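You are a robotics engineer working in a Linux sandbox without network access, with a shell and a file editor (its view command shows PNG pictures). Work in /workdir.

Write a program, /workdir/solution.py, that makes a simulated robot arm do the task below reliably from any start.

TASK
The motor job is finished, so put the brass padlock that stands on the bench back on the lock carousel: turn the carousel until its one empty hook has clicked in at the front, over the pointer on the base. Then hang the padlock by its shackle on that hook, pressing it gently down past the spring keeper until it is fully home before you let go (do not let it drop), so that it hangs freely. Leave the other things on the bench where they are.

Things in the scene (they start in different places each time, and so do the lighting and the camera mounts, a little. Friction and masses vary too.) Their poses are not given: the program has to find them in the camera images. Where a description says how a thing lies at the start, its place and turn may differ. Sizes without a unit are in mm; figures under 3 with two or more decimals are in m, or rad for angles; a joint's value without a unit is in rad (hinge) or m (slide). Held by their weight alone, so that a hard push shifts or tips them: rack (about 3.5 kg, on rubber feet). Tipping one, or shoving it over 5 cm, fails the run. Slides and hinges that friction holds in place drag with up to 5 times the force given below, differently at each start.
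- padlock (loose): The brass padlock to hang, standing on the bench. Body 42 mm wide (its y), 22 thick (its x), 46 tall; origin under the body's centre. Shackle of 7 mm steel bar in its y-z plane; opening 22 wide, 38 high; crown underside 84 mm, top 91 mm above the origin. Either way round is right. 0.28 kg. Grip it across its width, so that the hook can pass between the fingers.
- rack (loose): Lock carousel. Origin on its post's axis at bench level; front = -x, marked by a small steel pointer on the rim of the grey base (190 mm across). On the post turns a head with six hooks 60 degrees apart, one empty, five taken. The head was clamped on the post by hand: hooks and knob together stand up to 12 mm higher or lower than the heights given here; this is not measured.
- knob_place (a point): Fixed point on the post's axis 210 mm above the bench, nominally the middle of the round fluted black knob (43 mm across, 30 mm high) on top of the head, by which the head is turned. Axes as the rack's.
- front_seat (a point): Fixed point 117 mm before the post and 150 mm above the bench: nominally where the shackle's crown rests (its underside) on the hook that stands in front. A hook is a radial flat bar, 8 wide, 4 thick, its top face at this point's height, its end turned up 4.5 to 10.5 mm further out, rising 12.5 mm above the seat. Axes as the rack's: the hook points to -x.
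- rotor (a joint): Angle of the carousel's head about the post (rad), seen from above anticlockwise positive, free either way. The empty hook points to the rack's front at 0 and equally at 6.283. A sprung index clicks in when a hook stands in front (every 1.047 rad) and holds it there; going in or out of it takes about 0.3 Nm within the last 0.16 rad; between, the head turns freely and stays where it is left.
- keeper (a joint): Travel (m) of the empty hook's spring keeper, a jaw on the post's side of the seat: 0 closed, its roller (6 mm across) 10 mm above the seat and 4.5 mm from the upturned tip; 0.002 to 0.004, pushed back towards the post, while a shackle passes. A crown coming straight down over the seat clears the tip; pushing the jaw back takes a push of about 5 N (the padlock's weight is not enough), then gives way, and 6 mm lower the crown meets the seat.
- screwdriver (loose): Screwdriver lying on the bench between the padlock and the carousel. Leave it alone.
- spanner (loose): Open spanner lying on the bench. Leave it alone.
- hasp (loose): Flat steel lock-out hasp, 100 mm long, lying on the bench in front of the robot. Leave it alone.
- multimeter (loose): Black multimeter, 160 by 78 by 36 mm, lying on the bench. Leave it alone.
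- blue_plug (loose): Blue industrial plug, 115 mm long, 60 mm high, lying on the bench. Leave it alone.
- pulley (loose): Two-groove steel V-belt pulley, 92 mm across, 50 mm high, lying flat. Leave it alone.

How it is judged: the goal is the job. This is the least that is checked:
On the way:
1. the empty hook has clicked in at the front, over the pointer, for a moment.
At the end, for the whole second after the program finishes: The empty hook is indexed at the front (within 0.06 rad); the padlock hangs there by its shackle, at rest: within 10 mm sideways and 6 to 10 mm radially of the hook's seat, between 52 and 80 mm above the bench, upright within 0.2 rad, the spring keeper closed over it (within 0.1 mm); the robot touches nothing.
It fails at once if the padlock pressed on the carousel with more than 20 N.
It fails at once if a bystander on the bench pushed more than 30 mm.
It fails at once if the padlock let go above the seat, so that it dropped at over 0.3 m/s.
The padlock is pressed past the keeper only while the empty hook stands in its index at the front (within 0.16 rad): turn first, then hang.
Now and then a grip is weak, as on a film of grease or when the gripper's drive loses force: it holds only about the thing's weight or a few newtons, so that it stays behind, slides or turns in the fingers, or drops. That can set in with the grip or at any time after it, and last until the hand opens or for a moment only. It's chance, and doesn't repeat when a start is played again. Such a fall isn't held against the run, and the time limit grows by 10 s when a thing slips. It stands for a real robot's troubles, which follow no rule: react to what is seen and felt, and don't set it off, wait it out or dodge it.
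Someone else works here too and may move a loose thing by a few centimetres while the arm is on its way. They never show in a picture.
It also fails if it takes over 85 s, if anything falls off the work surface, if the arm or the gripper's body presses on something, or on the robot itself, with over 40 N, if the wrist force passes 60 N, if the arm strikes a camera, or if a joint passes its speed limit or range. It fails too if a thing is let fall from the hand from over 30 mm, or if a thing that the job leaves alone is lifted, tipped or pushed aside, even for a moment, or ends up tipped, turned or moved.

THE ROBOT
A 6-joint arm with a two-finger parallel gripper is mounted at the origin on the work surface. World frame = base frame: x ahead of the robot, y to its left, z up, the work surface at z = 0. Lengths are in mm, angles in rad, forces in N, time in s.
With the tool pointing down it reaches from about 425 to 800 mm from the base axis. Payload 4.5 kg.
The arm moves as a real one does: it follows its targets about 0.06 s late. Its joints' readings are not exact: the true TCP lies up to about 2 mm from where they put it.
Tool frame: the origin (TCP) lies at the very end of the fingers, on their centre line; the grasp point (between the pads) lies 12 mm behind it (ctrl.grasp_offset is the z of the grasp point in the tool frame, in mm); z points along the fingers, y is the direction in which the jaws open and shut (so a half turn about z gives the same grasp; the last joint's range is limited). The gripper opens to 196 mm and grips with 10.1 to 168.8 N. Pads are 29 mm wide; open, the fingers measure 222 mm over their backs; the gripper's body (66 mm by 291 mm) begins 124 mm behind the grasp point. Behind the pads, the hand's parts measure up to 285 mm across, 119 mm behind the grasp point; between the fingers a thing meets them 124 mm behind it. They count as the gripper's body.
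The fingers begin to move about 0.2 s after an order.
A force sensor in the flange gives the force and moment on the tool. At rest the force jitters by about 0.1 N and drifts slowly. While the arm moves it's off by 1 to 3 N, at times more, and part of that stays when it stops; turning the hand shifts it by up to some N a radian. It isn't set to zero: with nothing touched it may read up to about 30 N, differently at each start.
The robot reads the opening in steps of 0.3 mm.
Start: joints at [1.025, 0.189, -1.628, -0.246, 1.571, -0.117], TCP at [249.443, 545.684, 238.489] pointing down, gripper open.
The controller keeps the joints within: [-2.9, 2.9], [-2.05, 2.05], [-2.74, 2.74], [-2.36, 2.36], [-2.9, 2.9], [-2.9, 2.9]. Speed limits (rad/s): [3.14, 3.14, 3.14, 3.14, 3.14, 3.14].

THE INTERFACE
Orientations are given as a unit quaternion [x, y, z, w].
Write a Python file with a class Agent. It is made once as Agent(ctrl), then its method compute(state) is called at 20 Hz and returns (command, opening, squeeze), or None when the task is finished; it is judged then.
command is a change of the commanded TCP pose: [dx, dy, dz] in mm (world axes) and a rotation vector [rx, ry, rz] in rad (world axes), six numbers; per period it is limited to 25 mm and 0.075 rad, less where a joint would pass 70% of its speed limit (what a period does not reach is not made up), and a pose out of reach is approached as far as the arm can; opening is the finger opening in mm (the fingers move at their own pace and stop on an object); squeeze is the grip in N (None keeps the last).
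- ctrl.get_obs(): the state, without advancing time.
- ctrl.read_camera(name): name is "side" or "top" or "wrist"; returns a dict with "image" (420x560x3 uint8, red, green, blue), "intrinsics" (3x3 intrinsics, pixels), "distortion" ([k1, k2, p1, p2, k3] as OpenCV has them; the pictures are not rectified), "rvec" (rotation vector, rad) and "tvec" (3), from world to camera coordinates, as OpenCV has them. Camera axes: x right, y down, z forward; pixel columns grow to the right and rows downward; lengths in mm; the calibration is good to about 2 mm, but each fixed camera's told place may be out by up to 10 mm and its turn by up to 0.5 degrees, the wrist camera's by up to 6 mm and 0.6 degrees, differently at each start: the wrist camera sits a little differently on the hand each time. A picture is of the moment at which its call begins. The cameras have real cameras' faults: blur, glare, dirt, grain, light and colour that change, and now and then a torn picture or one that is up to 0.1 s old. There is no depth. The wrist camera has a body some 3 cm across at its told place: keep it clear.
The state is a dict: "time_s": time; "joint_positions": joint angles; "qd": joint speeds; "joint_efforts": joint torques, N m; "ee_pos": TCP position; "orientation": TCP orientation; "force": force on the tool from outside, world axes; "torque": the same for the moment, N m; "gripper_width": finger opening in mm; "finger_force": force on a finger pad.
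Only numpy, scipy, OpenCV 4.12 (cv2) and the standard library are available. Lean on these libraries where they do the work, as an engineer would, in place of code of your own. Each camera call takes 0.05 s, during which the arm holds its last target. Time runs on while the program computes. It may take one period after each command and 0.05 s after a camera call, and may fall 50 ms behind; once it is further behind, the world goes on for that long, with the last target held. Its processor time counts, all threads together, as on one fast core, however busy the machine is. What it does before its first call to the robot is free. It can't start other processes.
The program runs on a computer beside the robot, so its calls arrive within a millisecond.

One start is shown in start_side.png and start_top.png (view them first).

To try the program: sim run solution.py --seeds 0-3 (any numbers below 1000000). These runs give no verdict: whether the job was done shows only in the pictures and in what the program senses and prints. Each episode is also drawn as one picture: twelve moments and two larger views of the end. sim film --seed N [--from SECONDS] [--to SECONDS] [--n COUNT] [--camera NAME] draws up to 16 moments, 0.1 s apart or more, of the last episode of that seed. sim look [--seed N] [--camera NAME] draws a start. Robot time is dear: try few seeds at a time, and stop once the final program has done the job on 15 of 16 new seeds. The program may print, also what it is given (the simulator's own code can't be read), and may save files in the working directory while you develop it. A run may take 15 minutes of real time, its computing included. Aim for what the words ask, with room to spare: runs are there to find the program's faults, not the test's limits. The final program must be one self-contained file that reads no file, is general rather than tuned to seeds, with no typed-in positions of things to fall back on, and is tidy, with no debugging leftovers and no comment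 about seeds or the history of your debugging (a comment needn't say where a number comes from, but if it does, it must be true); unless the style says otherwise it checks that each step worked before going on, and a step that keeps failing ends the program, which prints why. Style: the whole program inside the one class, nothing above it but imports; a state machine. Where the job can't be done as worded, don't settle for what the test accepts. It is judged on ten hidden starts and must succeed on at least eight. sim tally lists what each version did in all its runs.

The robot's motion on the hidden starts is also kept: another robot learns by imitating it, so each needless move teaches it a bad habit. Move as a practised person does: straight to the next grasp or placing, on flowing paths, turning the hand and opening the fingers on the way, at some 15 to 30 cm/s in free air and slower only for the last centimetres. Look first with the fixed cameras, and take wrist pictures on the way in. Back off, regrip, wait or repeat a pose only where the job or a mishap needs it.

View /workdir/start_side.png

View /workdir/start_top.png

```bash
cd /workdir; ls -la; sim --help; sim run --help; sim look --help; sim film --help; nproc; python3 -c "import matplotlib; print('mpl')"
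```

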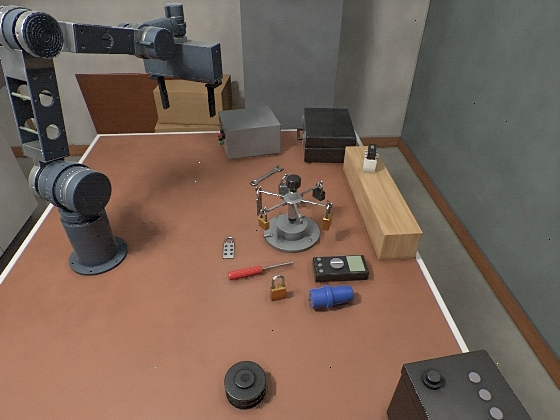

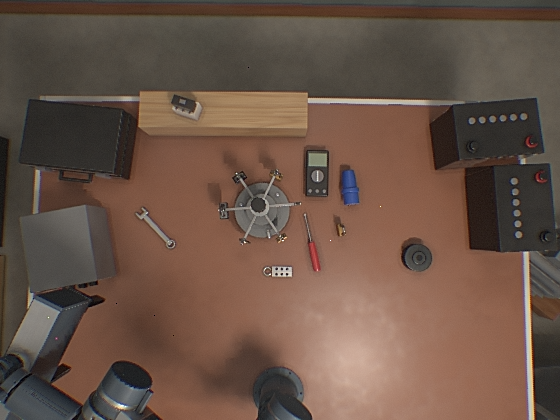

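```text
total 644
drwxr-xr-x  3 agent agent   4096 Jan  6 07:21 .
drwxr-xr-x 23 root  root    4096 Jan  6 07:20 ..
drwxr-xr-x  2 agent agent   4096 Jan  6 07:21 pics
-rw-r--r--  1 agent agent 342865 Jan  1  1970 start_side.png
-rw-r--r--  1 agent agent 302184 Jan  1  1970 start_top.png
usage: sim [-h] {run,look,film,tally} ...

positional arguments:
  {run,look,film,tally}

options:
  -h, --help            show this help message and exit
usage: sim run [-h] [--seeds SEEDS] [--film] program

positional arguments:
  program

options:
  -h, --help     show this help message and exit
  --seeds SEEDS
  --film
usage: sim look [-h] [--seed SEED] [--camera CAMERA]

options:
  -h, --help       show this help message and exit
  --seed SEED
  --camera CAMERA
usage: sim film [-h] [--seed SEED] [--from START] [--to STOP] [--n N]
                [--camera CAMERA]

options:
  -h, --help       show this help message and exit
  --seed SEED
  --from START
  --to STOP
  --n N
  --camera CAMERA
4
Traceback (most recent call last):
  File "<string>", line 1, in <module>
    import matplotlib; print('mpl')
    ^^^^^^^^^^^^^^^^^
ModuleNotFoundError: No module named 'matplotlib'
```

```bash
cd /workdir; mkdir -p data; cat > cap.py <<'E'
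import numpy as np, pickle, time, os
class Agent:
    def __init__(s, ctrl):
        s.c=ctrl
    def compute(s, st):
        d={n:[s.c.read_camera(n) for i in range(2)] for n in ('side','top','wrist')}
        d['st']=st
        k=len([f for f in os.listdir('/workdir/data') if f.startswith('cap')])
        pickle.dump(d,open('/workdir/data/cap%02d.pkl'%k,'wb'))
        if k==0:
            print(st, s.c.grasp_offset, dir(s.c))
            for n in ('side','top','wrist'): print({k:v for k,v in d[n][0].items() if k!='image'})
        return None
E
sim run cap.py --seeds 0-7; ls data pics; sim tally
```

```text
seed 0: ran (1.6 s)
  peaks (forces smoothed over 0.04 s; joint_speed as a share of its limit): {'wrist_N': 0.04, 'joint_speed': 0.0}
seed 1: ran (1.6 s)
  peaks (forces smoothed over 0.04 s; joint_speed as a share of its limit): {'wrist_N': 0.04, 'joint_speed': 0.0}
seed 2: ran (1.6 s)
  peaks (forces smoothed over 0.04 s; joint_speed as a share of its limit): {'wrist_N': 0.04, 'joint_speed': 0.0}
seed 3: ran (1.6 s)
  peaks (forces smoothed over 0.04 s; joint_speed as a share of its limit): {'wrist_N': 0.04, 'joint_speed': 0.0}
  printed:
    {'time_s': 0.0, 'joint_positions': array([ 1.02500198,  0.18888151, -1.62877364, -0.24562156,  1.57080552,
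           -0.1170001 ]), 'qd': array([-2.67530042e-04, -1.30670438e-04,  2.24711877e-04,  4.66277781e-04,
            5.13235412e-06, -2.08464340e-04]), 'joint_efforts': array([-1.80225414e-03, -4.29842869e+01,  2.92472763e+01, -8.19912088e+00,
            5.34824306e-03, -2.30775046e-03]), 'ee_pos': array([249.21918447, 545.32052093, 237.94884289]), 'orientation': array([ 8.41360199e-01,  5.40474451e-01, -5.57977922e-04,  2.67176437e-04]), 'force': array([2.5982054 , 0.11638298, 0.49036686]), 'torque': array([-0.00026532, -0.03488048, -0.01275959]), 'finger_force': 0.0, 'gripper_width': 196.55199999999996} -11.5 ['IKError', '__class__', '__delattr__', '__dict__', '__dir__', '__doc__', '__eq__', '__format__', '__ge__', '__getattribute__', '__getstate__', '__gt__', '__hash__', '__init__', '__init_subclass__', '__le__', '__lt__', '__module__', '__ne__', '__new__', '__reduce__', '__reduce_ex__', '__repr__', '__setattr__', '__sizeof__', '__str__', '__subclasshook__', '__weakref__', 'get_obs', 'grasp_offset', 'read_camera']
    {'intrinsics': array([[377.475     ,   0.        , 287.94083333],
           [  0.        , 377.06666667, 210.025     ],
           [  0.        ,   0.        ,   1.        ]]), 'distortion': array([-5.457e-02,  6.415e-02,  2.800e-04, -1.000e-05, -2.073e-02]), 'rvec': array([ 2.24320323, -0.10520936,  0.06920772]), 'tvec': array([-601.05230652,  132.17983627, 1187.69803186])}
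    {'intrinsics': array([[378.09916667,   0.        , 283.57166667],
           [  0.        , 377.62083333, 209.75083333],
           [  0.        ,   0.        ,   1.        ]]), 'distortion': array([-0.0562 ,  0.06441,  0.0006 ,  0.00081, -0.02084]), 'rvec': array([ 2.21796212, -2.18694541,  0.02842783]), 'tvec': array([ -32.77276128,  591.79355939, 1287.64168493])}
    {'intrinsics': array([[378.35 ,   0.   , 280.375],
           [  0.   , 378.175, 209.85 ],
           [  0.   ,   0.   ,   1.   ]]), 'distortion': array([-0.028 ,  0.0185,  0.    ,  0.    ,  0.    ]), 'rvec': array([-2.85904942,  0.62009979,  0.06998604]), 'tvec': array([ -1.20782127, 555.1468001 , 620.91826671])}
seed 4: ran (1.6 s)
  peaks (forces smoothed over 0.04 s; joint_speed as a share of its limit): {'wrist_N': 0.04, 'joint_speed': 0.0}
seed 5: ran (1.6 s)
  peaks (forces smoothed over 0.04 s; joint_speed as a share of its limit): {'wrist_N': 0.04, 'joint_speed': 0.0}
seed 6: ran (1.6 s)
  peaks (forces smoothed over 0.04 s; joint_speed as a share of its limit): {'wrist_N': 0.04, 'joint_speed': 0.0}
seed 7: ran (1.6 s)
  peaks (forces smoothed over 0.04 s; joint_speed as a share of its limit): {'wrist_N': 0.04, 'joint_speed': 0.0}
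8 run
data:
cap00.pkl
cap01.pkl
cap02.pkl
cap03.pkl
cap04.pkl
cap05.pkl
cap06.pkl
cap07.pkl

pics:
version 1, cap.py: 8 runs, on seeds 0-7; peak wrist force 0 N, highest fall 0 mm, largest shift of a thing to be left alone 0 mm
The program as it stands hasn't run.
```

```bash
cd /workdir; cat > v.py <<'E'
import pickle,cv2,numpy as np,glob
from scipy.spatial.transform import Rotation as R
np.set_printoptions(precision=3,suppress=True)
D=[pickle.load(open(f,'rb')) for f in sorted(glob.glob('data/cap*'))]
for d in D:
    for n in ('side','top','wrist'):
        c=d[n][0];Rm=cv2.Rodrigues(c['rvec'])[0];C=-Rm.T@c['tvec']
        if n=='wrist':
            Rt=R.from_quat(d['st']['orientation']).as_matrix()
            print(n,Rt.T@(C-d['st']['ee_pos']),(Rt.T@Rm.T).T.ravel(), d['st']['ee_pos'])
        else: print(n,C,Rm[2])
for n in ('side','top','wrist'):
    ims=[d[n][0]['image'][:,:,::-1] for d in D]
    cv2.imwrite(f'pics/all_{n}.png',np.vstack([np.hstack(ims[i:i+3]) for i in (0,3)]+[np.hstack(ims[6:8]+[ims[0]*0])]))
E
python3 v.py
```

View /workdir/pics/all_top.png

View /workdir/pics/all_side.png

View /workdir/pics/all_wrist.png

```text
side [ 502.084 -900.207  852.585] [ 0.087  0.777 -0.624]
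top [ 551.084  -32.423 1305.592] [ 0.032  0.006 -0.999]
wrist [  77.622    0.663 -246.636] [ 0.002  1.     0.001 -0.976  0.002 -0.217 -0.217 -0.     0.976] [249.219 545.321 237.949]
side [ 502.089 -916.924  852.654] [ 0.08   0.783 -0.616]
top [ 520.82     2.712 1268.779] [ 0.075 -0.021 -0.997]
wrist [  77.624    0.662 -246.637] [ 0.002  1.     0.001 -0.976  0.002 -0.217 -0.217 -0.     0.976] [249.222 545.321 237.95 ]
side [ 485.5   -913.943  856.351] [ 0.105  0.774 -0.625]
top [ 526.408  -19.474 1290.067] [ 0.072  0.002 -0.997]
wrist [  77.626    0.652 -246.627] [ 0.002  1.     0.001 -0.976  0.002 -0.217 -0.217 -0.     0.976] [249.224 545.32  237.953]
side [ 488.195 -903.55   861.484] [ 0.107  0.786 -0.609]
top [ 522.146  -27.86  1274.494] [ 0.07   0.032 -0.997]
wrist [  77.619    0.68  -246.647] [ 0.002  1.     0.001 -0.976  0.002 -0.217 -0.217 -0.     0.976] [249.22  545.321 237.95 ]
side [ 485.387 -886.467  846.054] [ 0.11   0.778 -0.619]
top [ 516.778  -13.643 1269.256] [ 0.091 -0.013 -0.996]
wrist [  77.624    0.658 -246.633] [ 0.002  1.     0.001 -0.976  0.002 -0.217 -0.217 -0.     0.976] [249.225 545.319 237.952]
side [ 479.471 -908.214  852.555] [ 0.122  0.768 -0.628]
top [ 537.085  -25.788 1290.12 ] [ 0.07  -0.    -0.998]
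wrist [  77.627    0.661 -246.638] [ 0.002  1.     0.001 -0.976  0.002 -0.217 -0.217 -0.     0.976] [249.221 545.32  237.949]
side [ 477.887 -917.026  851.922] [ 0.098  0.779 -0.62 ]
top [ 506.087  -19.945 1277.684] [ 0.092  0.017 -0.996]
wrist [  77.623    0.664 -246.638] [ 0.002  1.     0.001 -0.976  0.002 -0.217 -0.217 -0.     0.976] [249.223 545.321 237.95 ]
side [ 489.001 -917.799  873.221] [ 0.083  0.785 -0.615]
top [ 526.777  -18.828 1299.352] [ 0.063 -0.006 -0.998]
wrist [  77.62     0.674 -246.64 ] [ 0.002  1.     0.001 -0.976  0.002 -0.217 -0.217 -0.     0.976] [249.221 545.322 237.953]
```

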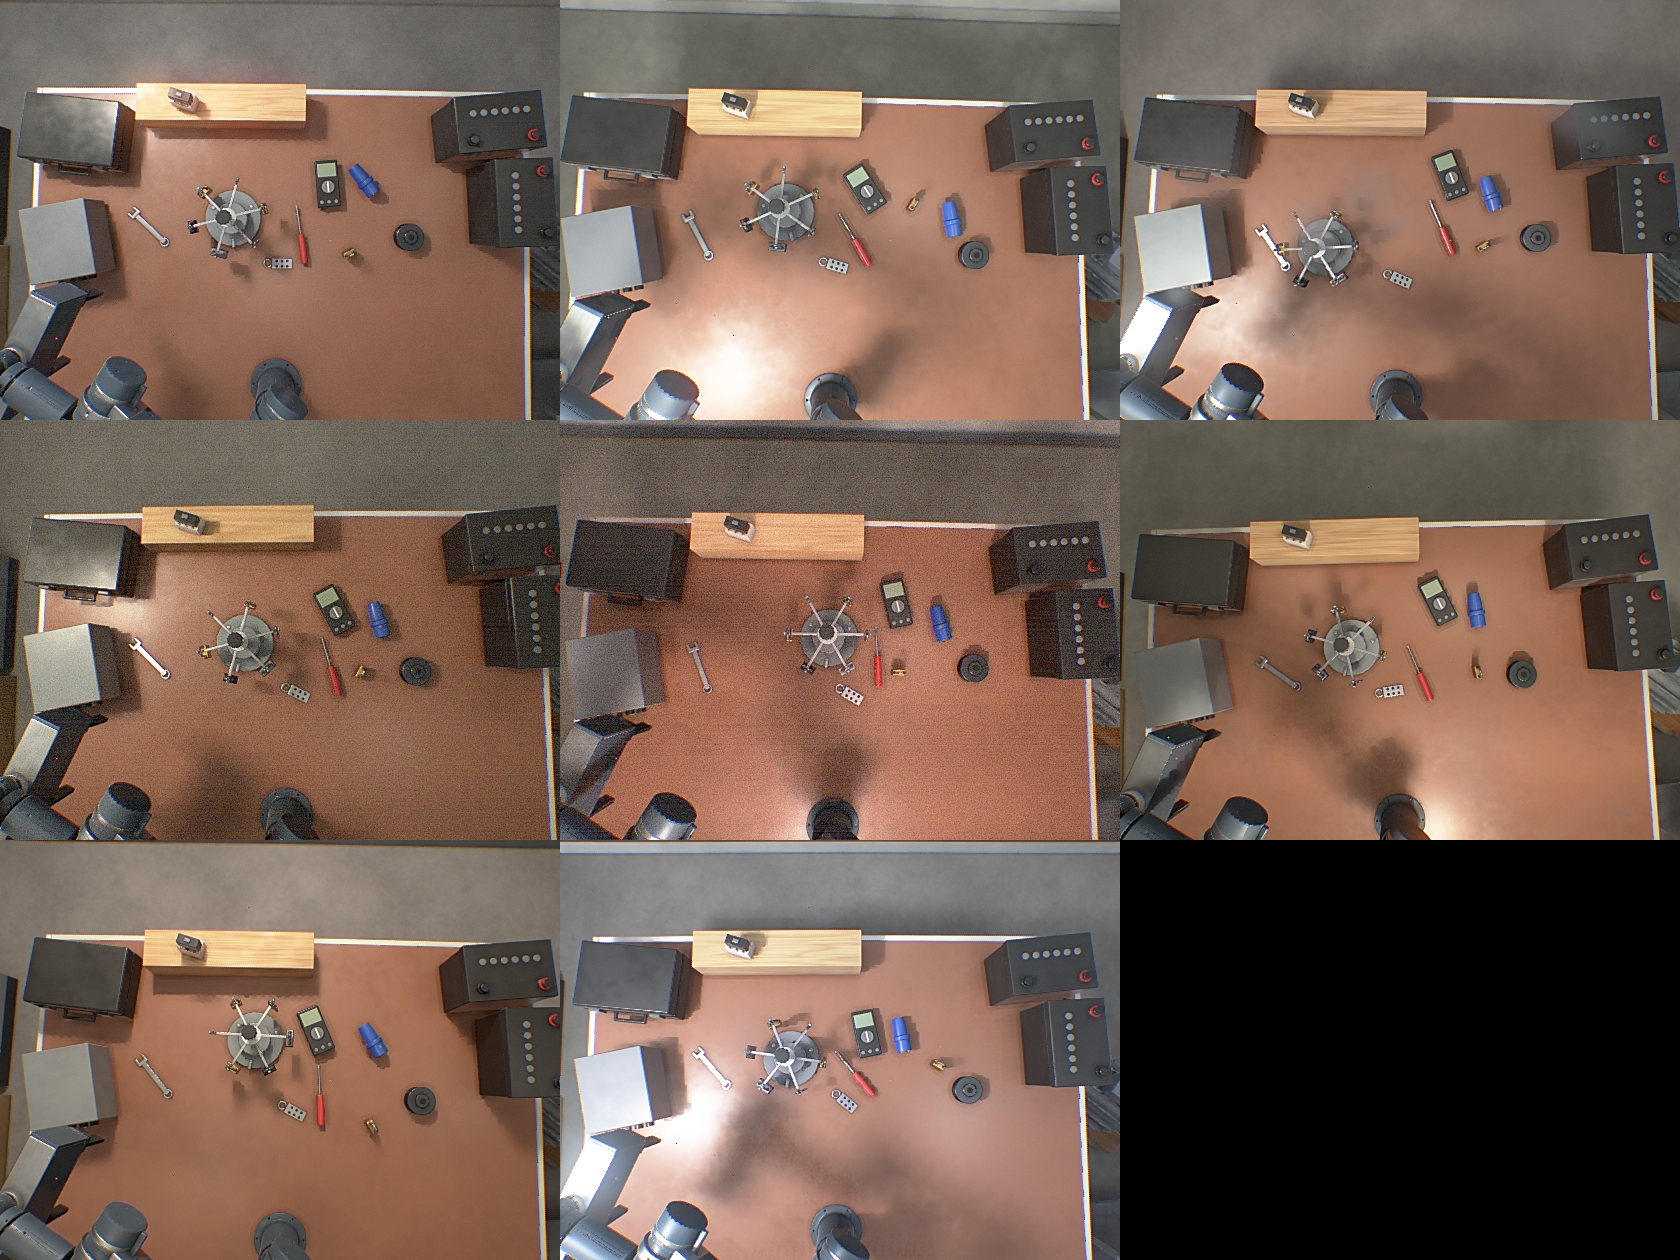

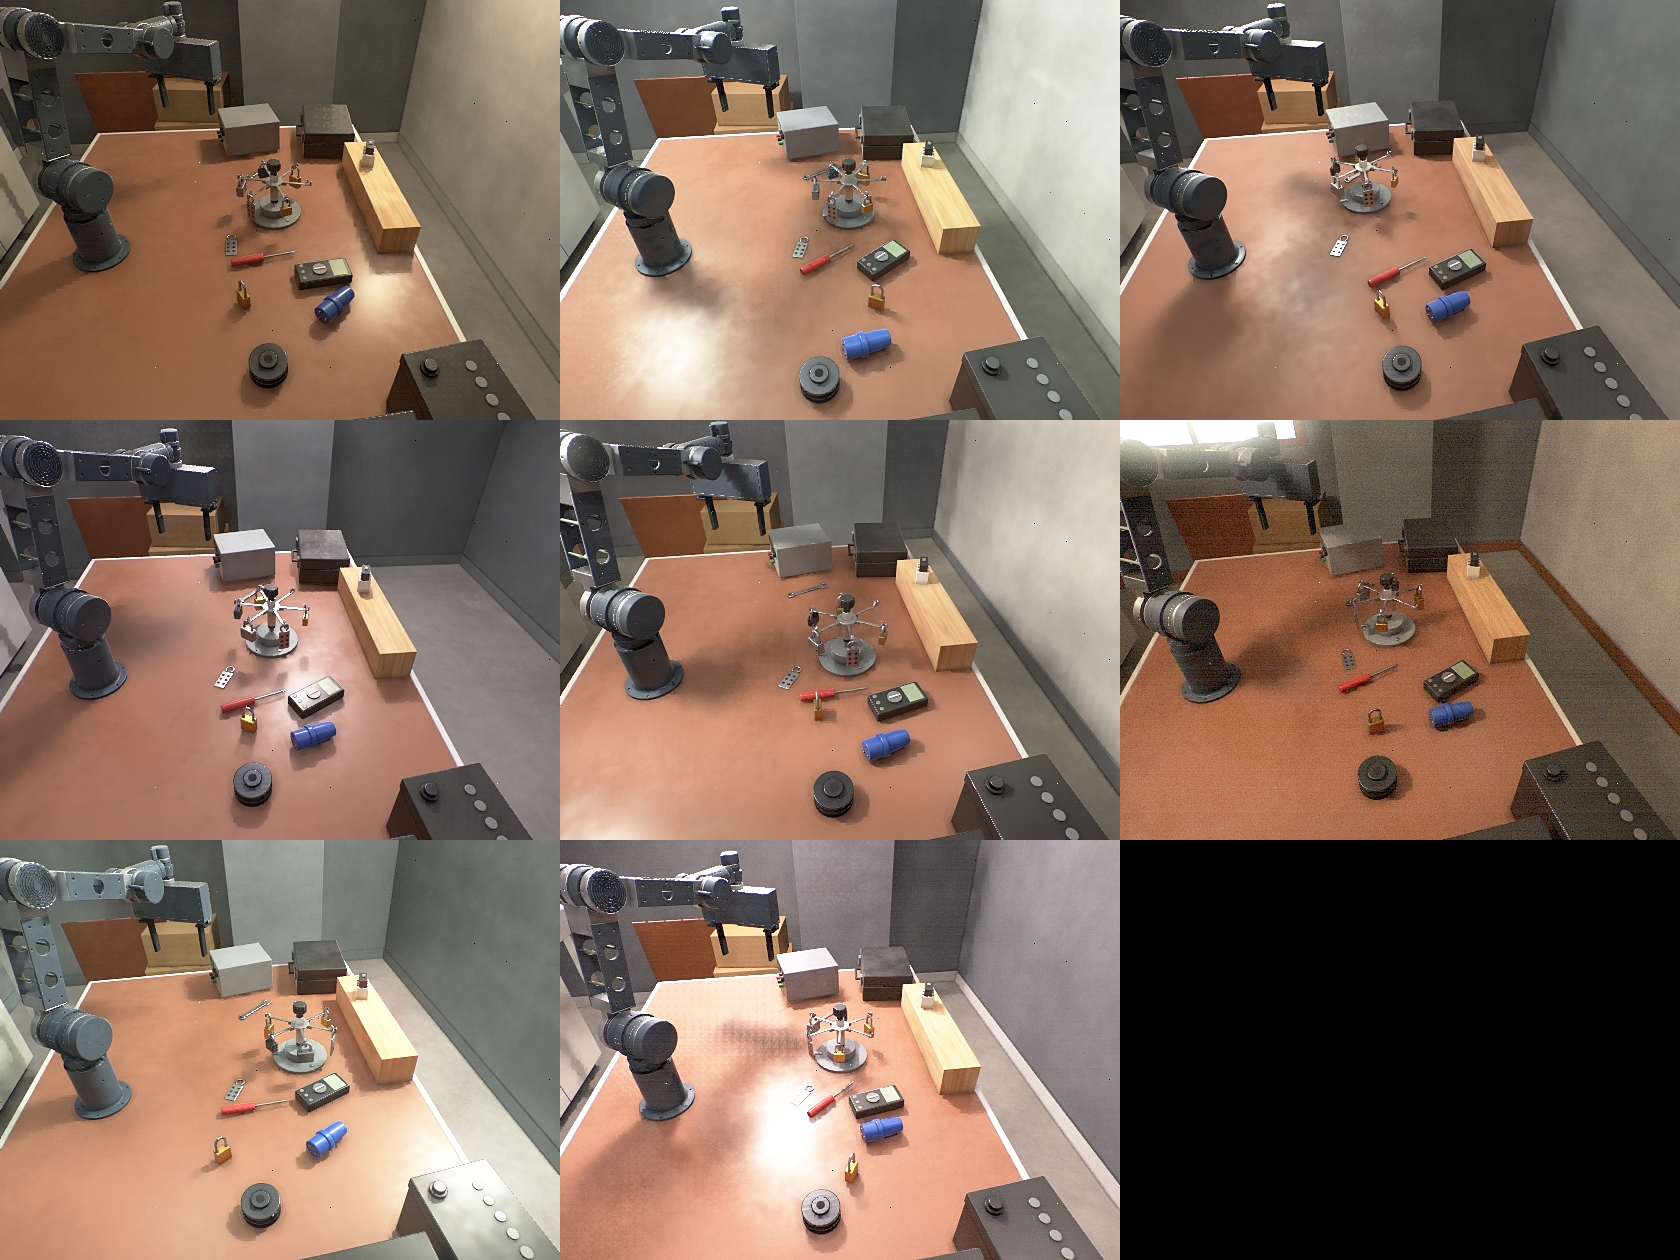

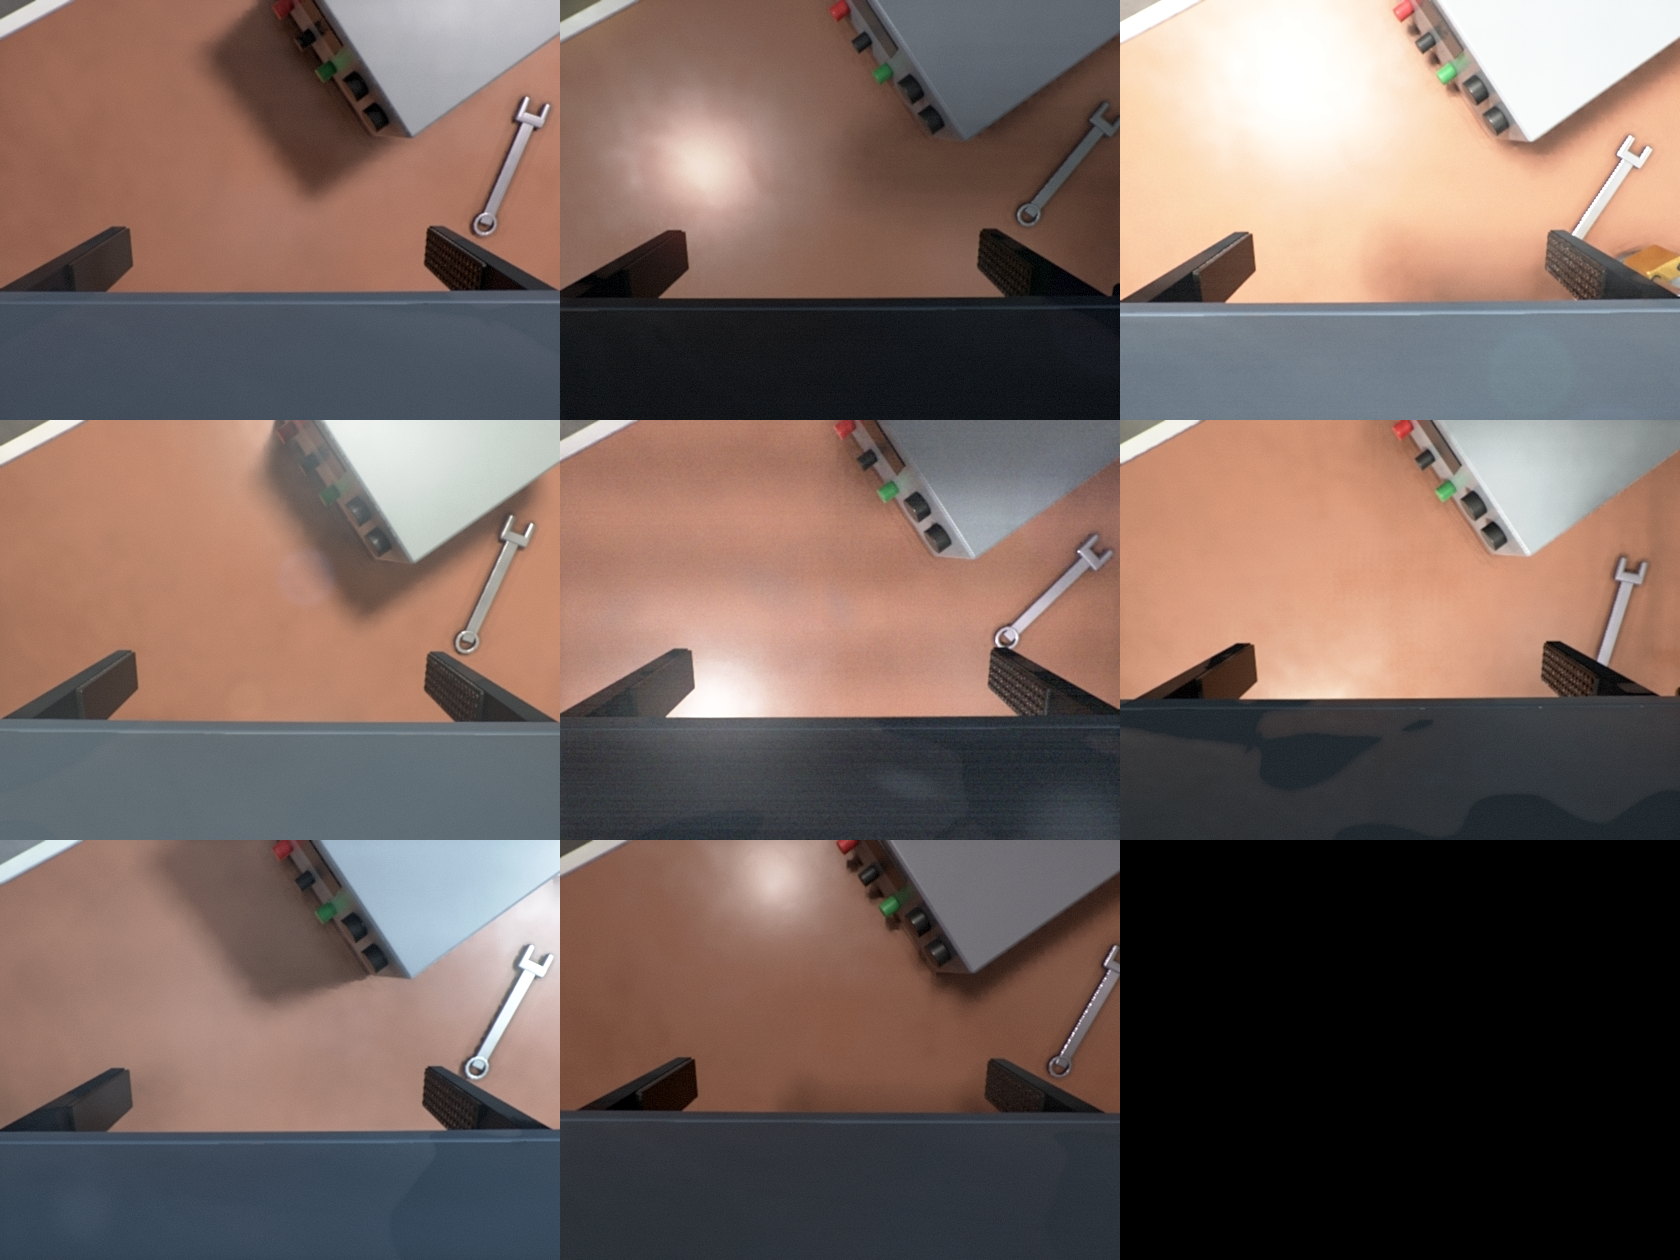

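```bash
cd /workdir; cat > v2.py <<'E'
import pickle,cv2,numpy as np,glob
D=[pickle.load(open(f,'rb')) for f in sorted(glob.glob('data/cap*'))]
ct=[(228,217),(222,208),(200,247),(240,222),(268,214),(230,228),(252,196),(228,215)]
cs=[(274,190),(288,190),(243,177),(271,197),(286,213),(268,190),(300,202),(280,198)]
for n,cc in (('top',ct),('side',cs)):
    ims=[cv2.resize(d[n][0]['image'][y-58:y+58,x-58:x+58,::-1],None,fx=4,fy=4,interpolation=cv2.INTER_CUBIC) for d,(x,y) in zip(D,cc)]
    cv2.imwrite(f'pics/z_{n}.png',np.vstack([np.hstack(ims[:4]),np.hstack(ims[4:])]))
E
python3 v2.py
```

View /workdir/pics/z_top.png

View /workdir/pics/z_side.png

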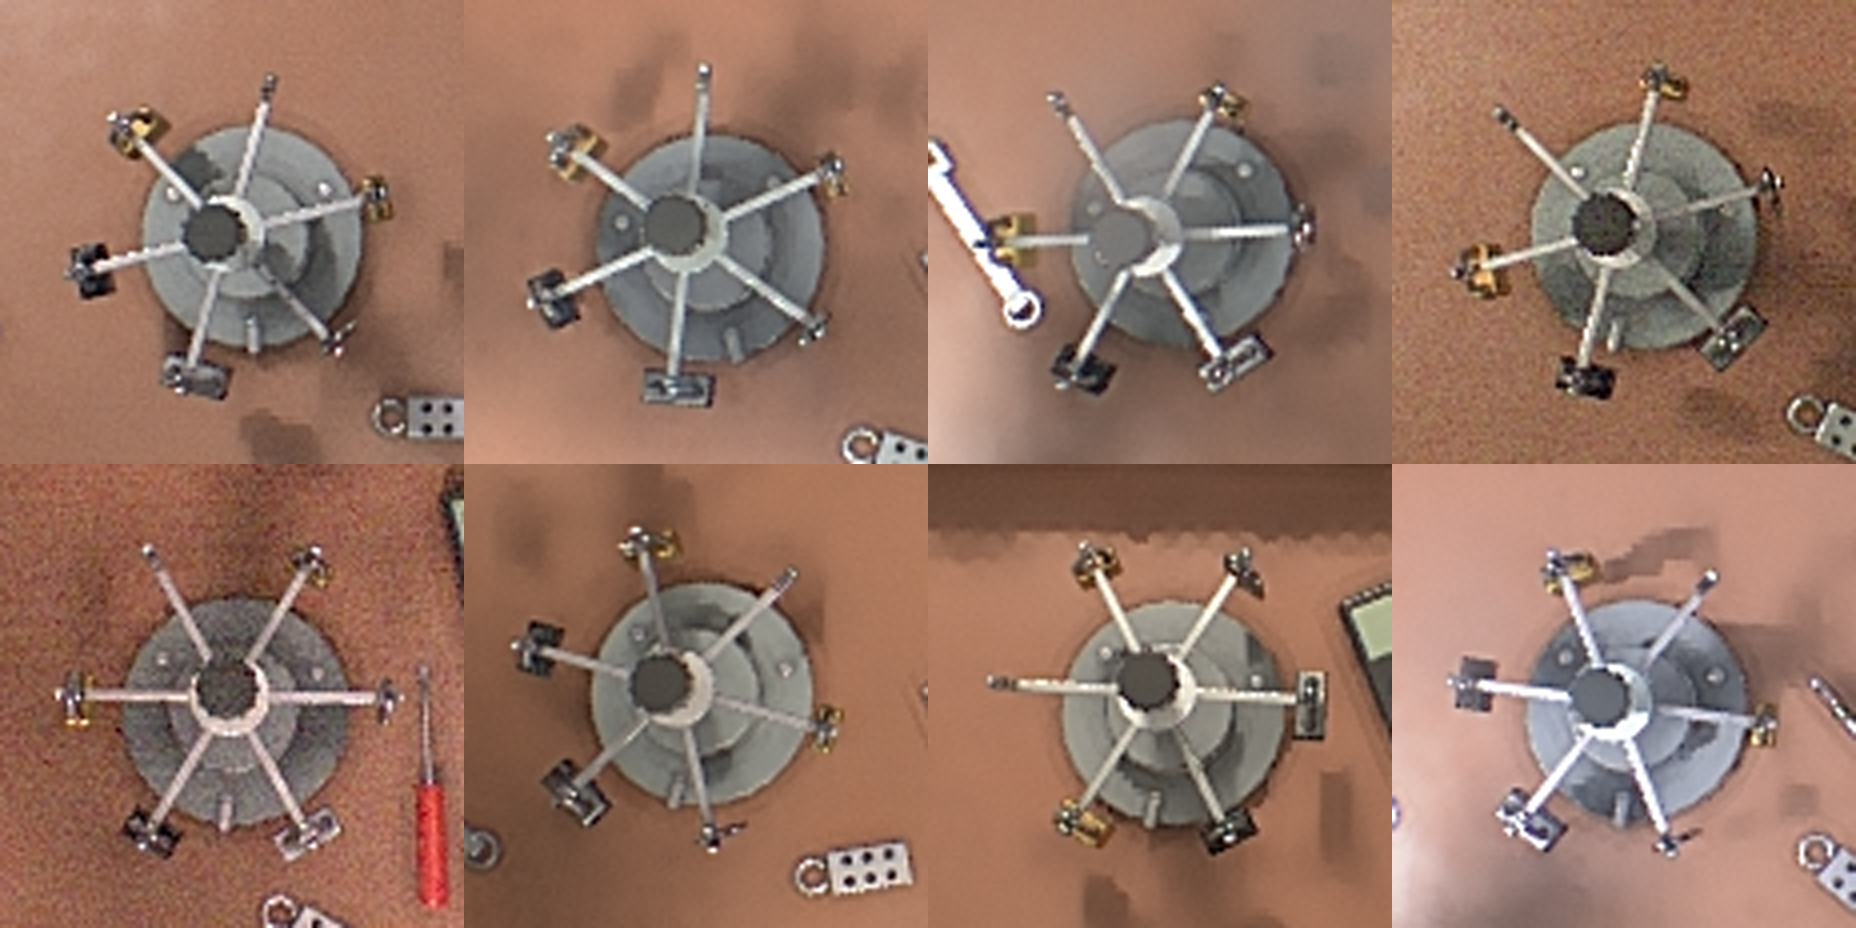

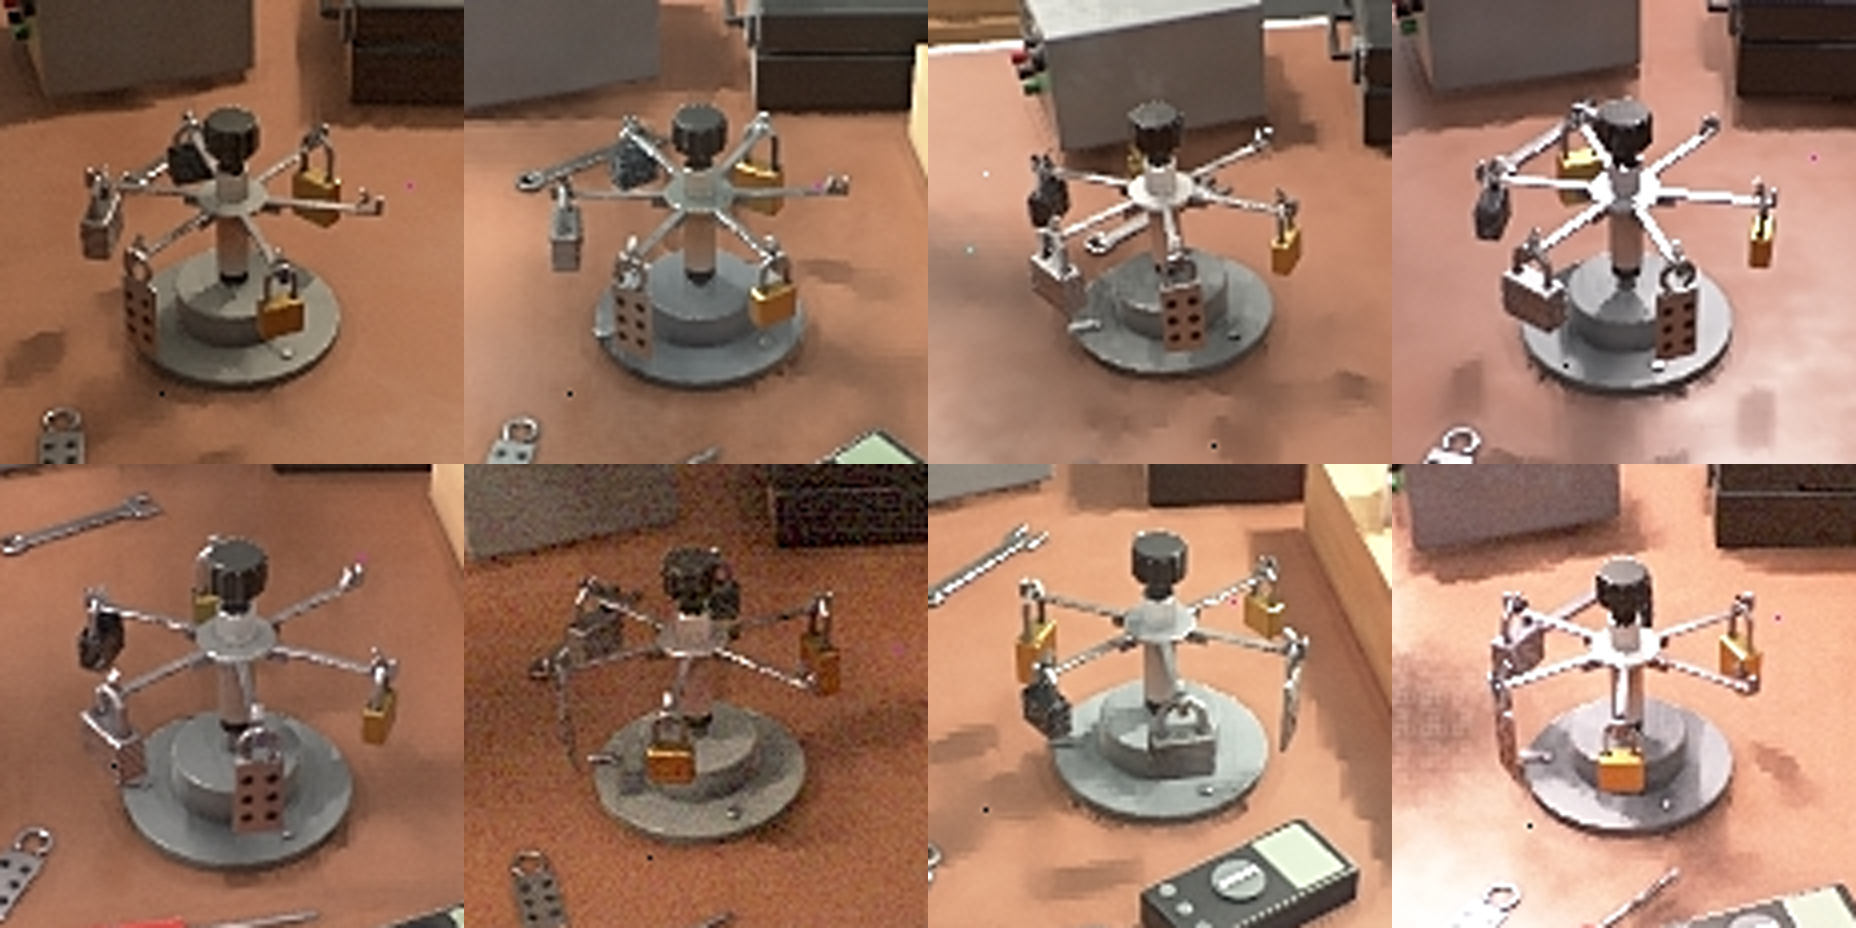

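```bash
cd /workdir; cat > lib.py <<'E'
import pickle,cv2,numpy as np,glob,time
from scipy.spatial.transform import Rotation as R
np.set_printoptions(precision=3,suppress=True,linewidth=160)
def proj(c,P):
    P=np.asarray(P,float); Rm=cv2.Rodrigues(c['rvec'])[0]
    q=P@Rm.T+c['tvec']; x=q[...,0]/q[...,2]; y=q[...,1]/q[...,2]
    k1,k2,p1,p2,k3=c['distortion']; r=x*x+y*y; g=1+r*(k1+r*(k2+r*k3)); K=c['intrinsics']
    return np.stack([K[0,0]*(x*g+2*p1*x*y+p2*(r+2*x*x))+K[0,2],K[1,1]*(y*g+p1*(r+2*y*y)+2*p2*x*y)+K[1,2]],-1)
def samp(im,uv): return cv2.remap(im,uv.astype(np.float32),None,cv2.INTER_LINEAR,borderMode=cv2.BORDER_REPLICATE)
def grid(xs,ys,z):
    X,Y=np.meshgrid(xs,ys,indexing='ij'); return np.stack([X,Y,np.full_like(X,z)],-1)
def find_rack(c):
    s=3.;xs=np.arange(250,950,s);ys=np.arange(-600,600,s)
    g=np.log(c['image'][...,2].astype(np.float32)+20)
    g=samp(g,proj(c,grid(xs,ys,150)))
    th=np.minimum(cv2.morphologyEx(g,cv2.MORPH_TOPHAT,cv2.getStructuringElement(cv2.MORPH_ELLIPSE,(7,7))),.35)
    u=np.arange(-40,41)*s;X,Y=np.meshgrid(u,u,indexing='ij');r=np.hypot(X,Y);a=np.arctan2(Y,X)
    best=[]
    for ph in np.arange(0,60,3)*np.pi/180:
        d=r*np.sin((a-ph+np.pi/6)%(np.pi/3)-np.pi/6)
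        k=(1-(d/6)**2)*np.exp(-d*d/72)*((r>40)&(r<110))
        m=cv2.filter2D(th,-1,k.astype(np.float32)/k[k>0].sum())
        best.append(m)
    best=np.array(best);p,i,j=np.unravel_index(best.argmax(),best.shape)
    m=best.max(0);v=m[i,j];m[max(i-30,0):i+30,max(0,j-30):j+30]=0
    return xs[i],ys[j],p*3*np.pi/180,v,m.max()
def brass(im):
    f=cv2.GaussianBlur(im.astype(np.float32),(0,0),.8)+8
    return (f[...,1]-f[...,2]-.45*(f[...,0]-f[...,2]))/f[...,0]
def find_lock(t,sd,rk):
    s=3.;xs=np.arange(300,850,s);ys=np.arange(-600,600,s)
    ms=[]
    for c in (t,sd):
        b=brass(c['image']); b=b-cv2.blur(b,(31,31))
        ms.append(np.maximum(cv2.GaussianBlur(samp(b,proj(c,grid(xs,ys,28))),(0,0),3),0))
    m=np.sqrt(ms[0]*ms[1]);G=grid(xs,ys,0);m[np.hypot(G[...,0]-rk[0],G[...,1]-rk[1])<150]=0
    i,j=np.unravel_index(m.argmax(),m.shape);v=m[i,j];m[max(i-15,0):i+15,max(0,j-15):j+15]=0
    return xs[i],ys[j],v,m.max(),ms[0][i,j],ms[1][i,j]
E
cat > t1.py <<'E'
from lib import *
D=[pickle.load(open(f,'rb')) for f in sorted(glob.glob('data/cap*'))]
o=[]
for d in D:
  for k in (0,1):
    t=time.time();rk=find_rack(d['top'][k]);t1=time.time();l=find_lock(d['top'][k],d['side'][k],rk);print(np.array(rk),np.array(l),t1-t,time.time()-t1)
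  r=[]
  for n in ('top','side'):
    u=proj(d[n][0],[l[0],l[1],40]).astype(int); r.append(cv2.resize(d[n][0]['image'][u[1]-20:u[1]+20,u[0]-20:u[0]+20,::-1],None,fx=5,fy=5,interpolation=cv2.INTER_CUBIC))
  o.append(np.vstack(r))
cv2.imwrite('pics/a.png',np.hstack(o))
E
python3 t1.py
```

View /workdir/pics/a.png

```text
[562.    150.      0.785   0.22    0.088] [ 735.    -171.       0.089    0.052    0.108    0.074] 0.12886357307434082 0.013829231262207031
[562.    150.      0.785   0.22    0.091] [ 735.    -168.       0.089    0.051    0.109    0.073] 0.11466717720031738 0.013869285583496094
[607.    168.      0.942   0.23    0.089] [732.    -75.      0.109   0.054   0.102   0.115] 0.11346721649169922 0.013552188873291016
[607.    168.      0.942   0.231   0.09 ] [732.    -75.      0.108   0.055   0.101   0.116] 0.12135934829711914 0.016710519790649414
[493.    246.      0.576   0.259   0.113] [ 783.    -159.       0.107    0.078    0.106    0.109] 0.13953924179077148 0.019493579864501953
[493.    246.      0.576   0.259   0.113] [ 783.    -159.       0.108    0.078    0.106    0.109] 0.15357732772827148 0.019481182098388672
[568.    144.      0.785   0.176   0.089] [ 729.    -138.       0.074    0.066    0.1      0.055] 0.13019680976867676 0.01491856575012207
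[568.    144.      0.785   0.176   0.085] [ 630.    -345.       0.078    0.075    0.085    0.071] 0.11531519889831543 0.014143705368041992
[607.     21.      0.524   0.223   0.112] [ 777.    -183.       0.101    0.065    0.099    0.103] 0.11376595497131348 0.013628959655761719
[607.     21.      0.524   0.228   0.117] [ 774.    -180.       0.105    0.068    0.11     0.1  ] 0.11324787139892578 0.013842105865478516
[574.    153.      0.209   0.171   0.078] [ 771.    -126.       0.108    0.061    0.1      0.117] 0.11464142799377441 0.013717412948608398
[574.    153.      0.209   0.17    0.077] [ 768.    -123.       0.104    0.064    0.101    0.108] 0.11398601531982422 0.013839006423950195
[655.     99.      0.524   0.204   0.115] [735.    -78.      0.078   0.064   0.099   0.062] 0.11370706558227539 0.013423919677734375
[655.     99.      0.524   0.203   0.115] [735.    -78.      0.082   0.064   0.098   0.068] 0.11394524574279785 0.01377558708190918
[580.    153.      0.367   0.221   0.112] [711.    -96.      0.085   0.073   0.102   0.071] 0.11922144889831543 0.014128923416137695
[580.    153.      0.367   0.221   0.113] [711.    -96.      0.093   0.075   0.102   0.085] 0.11966562271118164 0.01400446891784668
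```

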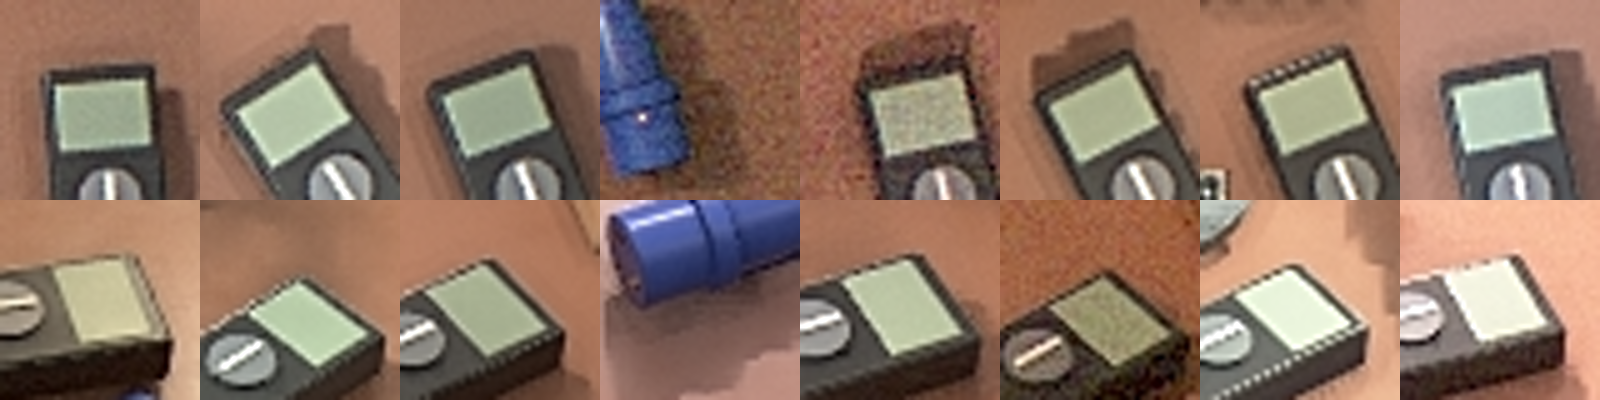

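```bash
cd /workdir; cat >> lib.py <<'E'
def brass(im):
    f=np.log(cv2.GaussianBlur(im.astype(np.float32),(0,0),.8)+12)
    y=f[...,1]-f[...,2]; r=f[...,0]-f[...,1]
    def bg(a): 
        s=cv2.resize(a,None,fx=1/8,fy=1/8,interpolation=cv2.INTER_AREA)
        return cv2.resize(cv2.medianBlur(cv2.medianBlur(s,5),5),a.shape[::-1])
    dy=y-bg(y); dr=r-bg(r)
    return np.clip(dy-np.maximum(dr,0),0,1)*(r>.03)
def find_lock(t,sd,rk):
    s=3.;xs=np.arange(300,850,s);ys=np.arange(-600,600,s)
    ms=[]
    for c in (t,sd):
        b=brass(c['image'])
        m=cv2.GaussianBlur(samp(b,proj(c,grid(xs,ys,28))),(0,0),3)
        ms.append(np.maximum(m-cv2.GaussianBlur(m,(0,0),12),0))
    m=np.sqrt(ms[0]*ms[1]);G=grid(xs,ys,0);m[np.hypot(G[...,0]-rk[0],G[...,1]-rk[1])<150]=0
    i,j=np.unravel_index(m.argmax(),m.shape);v=m[i,j];m[max(i-15,0):i+15,max(0,j-15):j+15]=0
    return xs[i],ys[j],v,m.max(),ms[0][i,j],ms[1][i,j]
E
python3 t1.py
```

View /workdir/pics/a.png

```text
[562.    150.      0.785   0.22    0.088] [ 456.    -243.       0.142    0.017    0.101    0.2  ] 0.18352603912353516 0.02461075782775879
[562.    150.      0.785   0.22    0.091] [ 456.    -243.       0.135    0.024    0.104    0.175] 0.1699063777923584 0.02193164825439453
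[607.    168.      0.942   0.23    0.089] [ 642.    -255.       0.103    0.015    0.075    0.141] 0.16687703132629395 0.02178335189819336
[607.    168.      0.942   0.231   0.09 ] [ 642.    -255.       0.103    0.016    0.076    0.141] 0.1631178855895996 0.0218660831451416
[493.    246.      0.576   0.259   0.113] [ 498.    -276.       0.148    0.026    0.106    0.208] 0.15400242805480957 0.016076087951660156
[493.    246.      0.576   0.259   0.113] [ 495.    -276.       0.147    0.027    0.098    0.221] 0.11713314056396484 0.015444755554199219
[568.    144.      0.785   0.176   0.089] [ 474.    -234.       0.157    0.029    0.107    0.231] 0.1136789321899414 0.015528440475463867
[568.    144.      0.785   0.176   0.085] [ 477.    -237.       0.161    0.027    0.112    0.231] 0.1166987419128418 0.018584489822387695
[607.     21.      0.524   0.223   0.112] [ 501.    -207.       0.108    0.031    0.075    0.156] 0.14424467086791992 0.021531343460083008
[607.     21.      0.524   0.228   0.117] [ 498.    -204.       0.123    0.046    0.097    0.156] 0.1280193328857422 0.016144514083862305
[574.    153.      0.209   0.171   0.078] [ 483.    -264.       0.153    0.03     0.11     0.214] 0.12047028541564941 0.016077756881713867
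[574.    153.      0.209   0.17    0.077] [ 483.    -264.       0.153    0.018    0.112    0.208] 0.12748408317565918 0.01572585105895996
[655.     99.      0.524   0.204   0.115] [ 378.    -285.       0.148    0.011    0.102    0.213] 0.12435507774353027 0.015719175338745117
[655.     99.      0.524   0.203   0.115] [ 378.    -285.       0.15     0.01     0.103    0.219] 0.11732840538024902 0.017651796340942383
[580.    153.      0.367   0.221   0.112] [ 552.    -345.       0.122    0.014    0.108    0.138] 0.11984848976135254 0.015647411346435547
[580.    153.      0.367   0.221   0.113] [ 552.    -342.       0.135    0.014    0.113    0.162] 0.11588692665100098 0.01571822166442871
```

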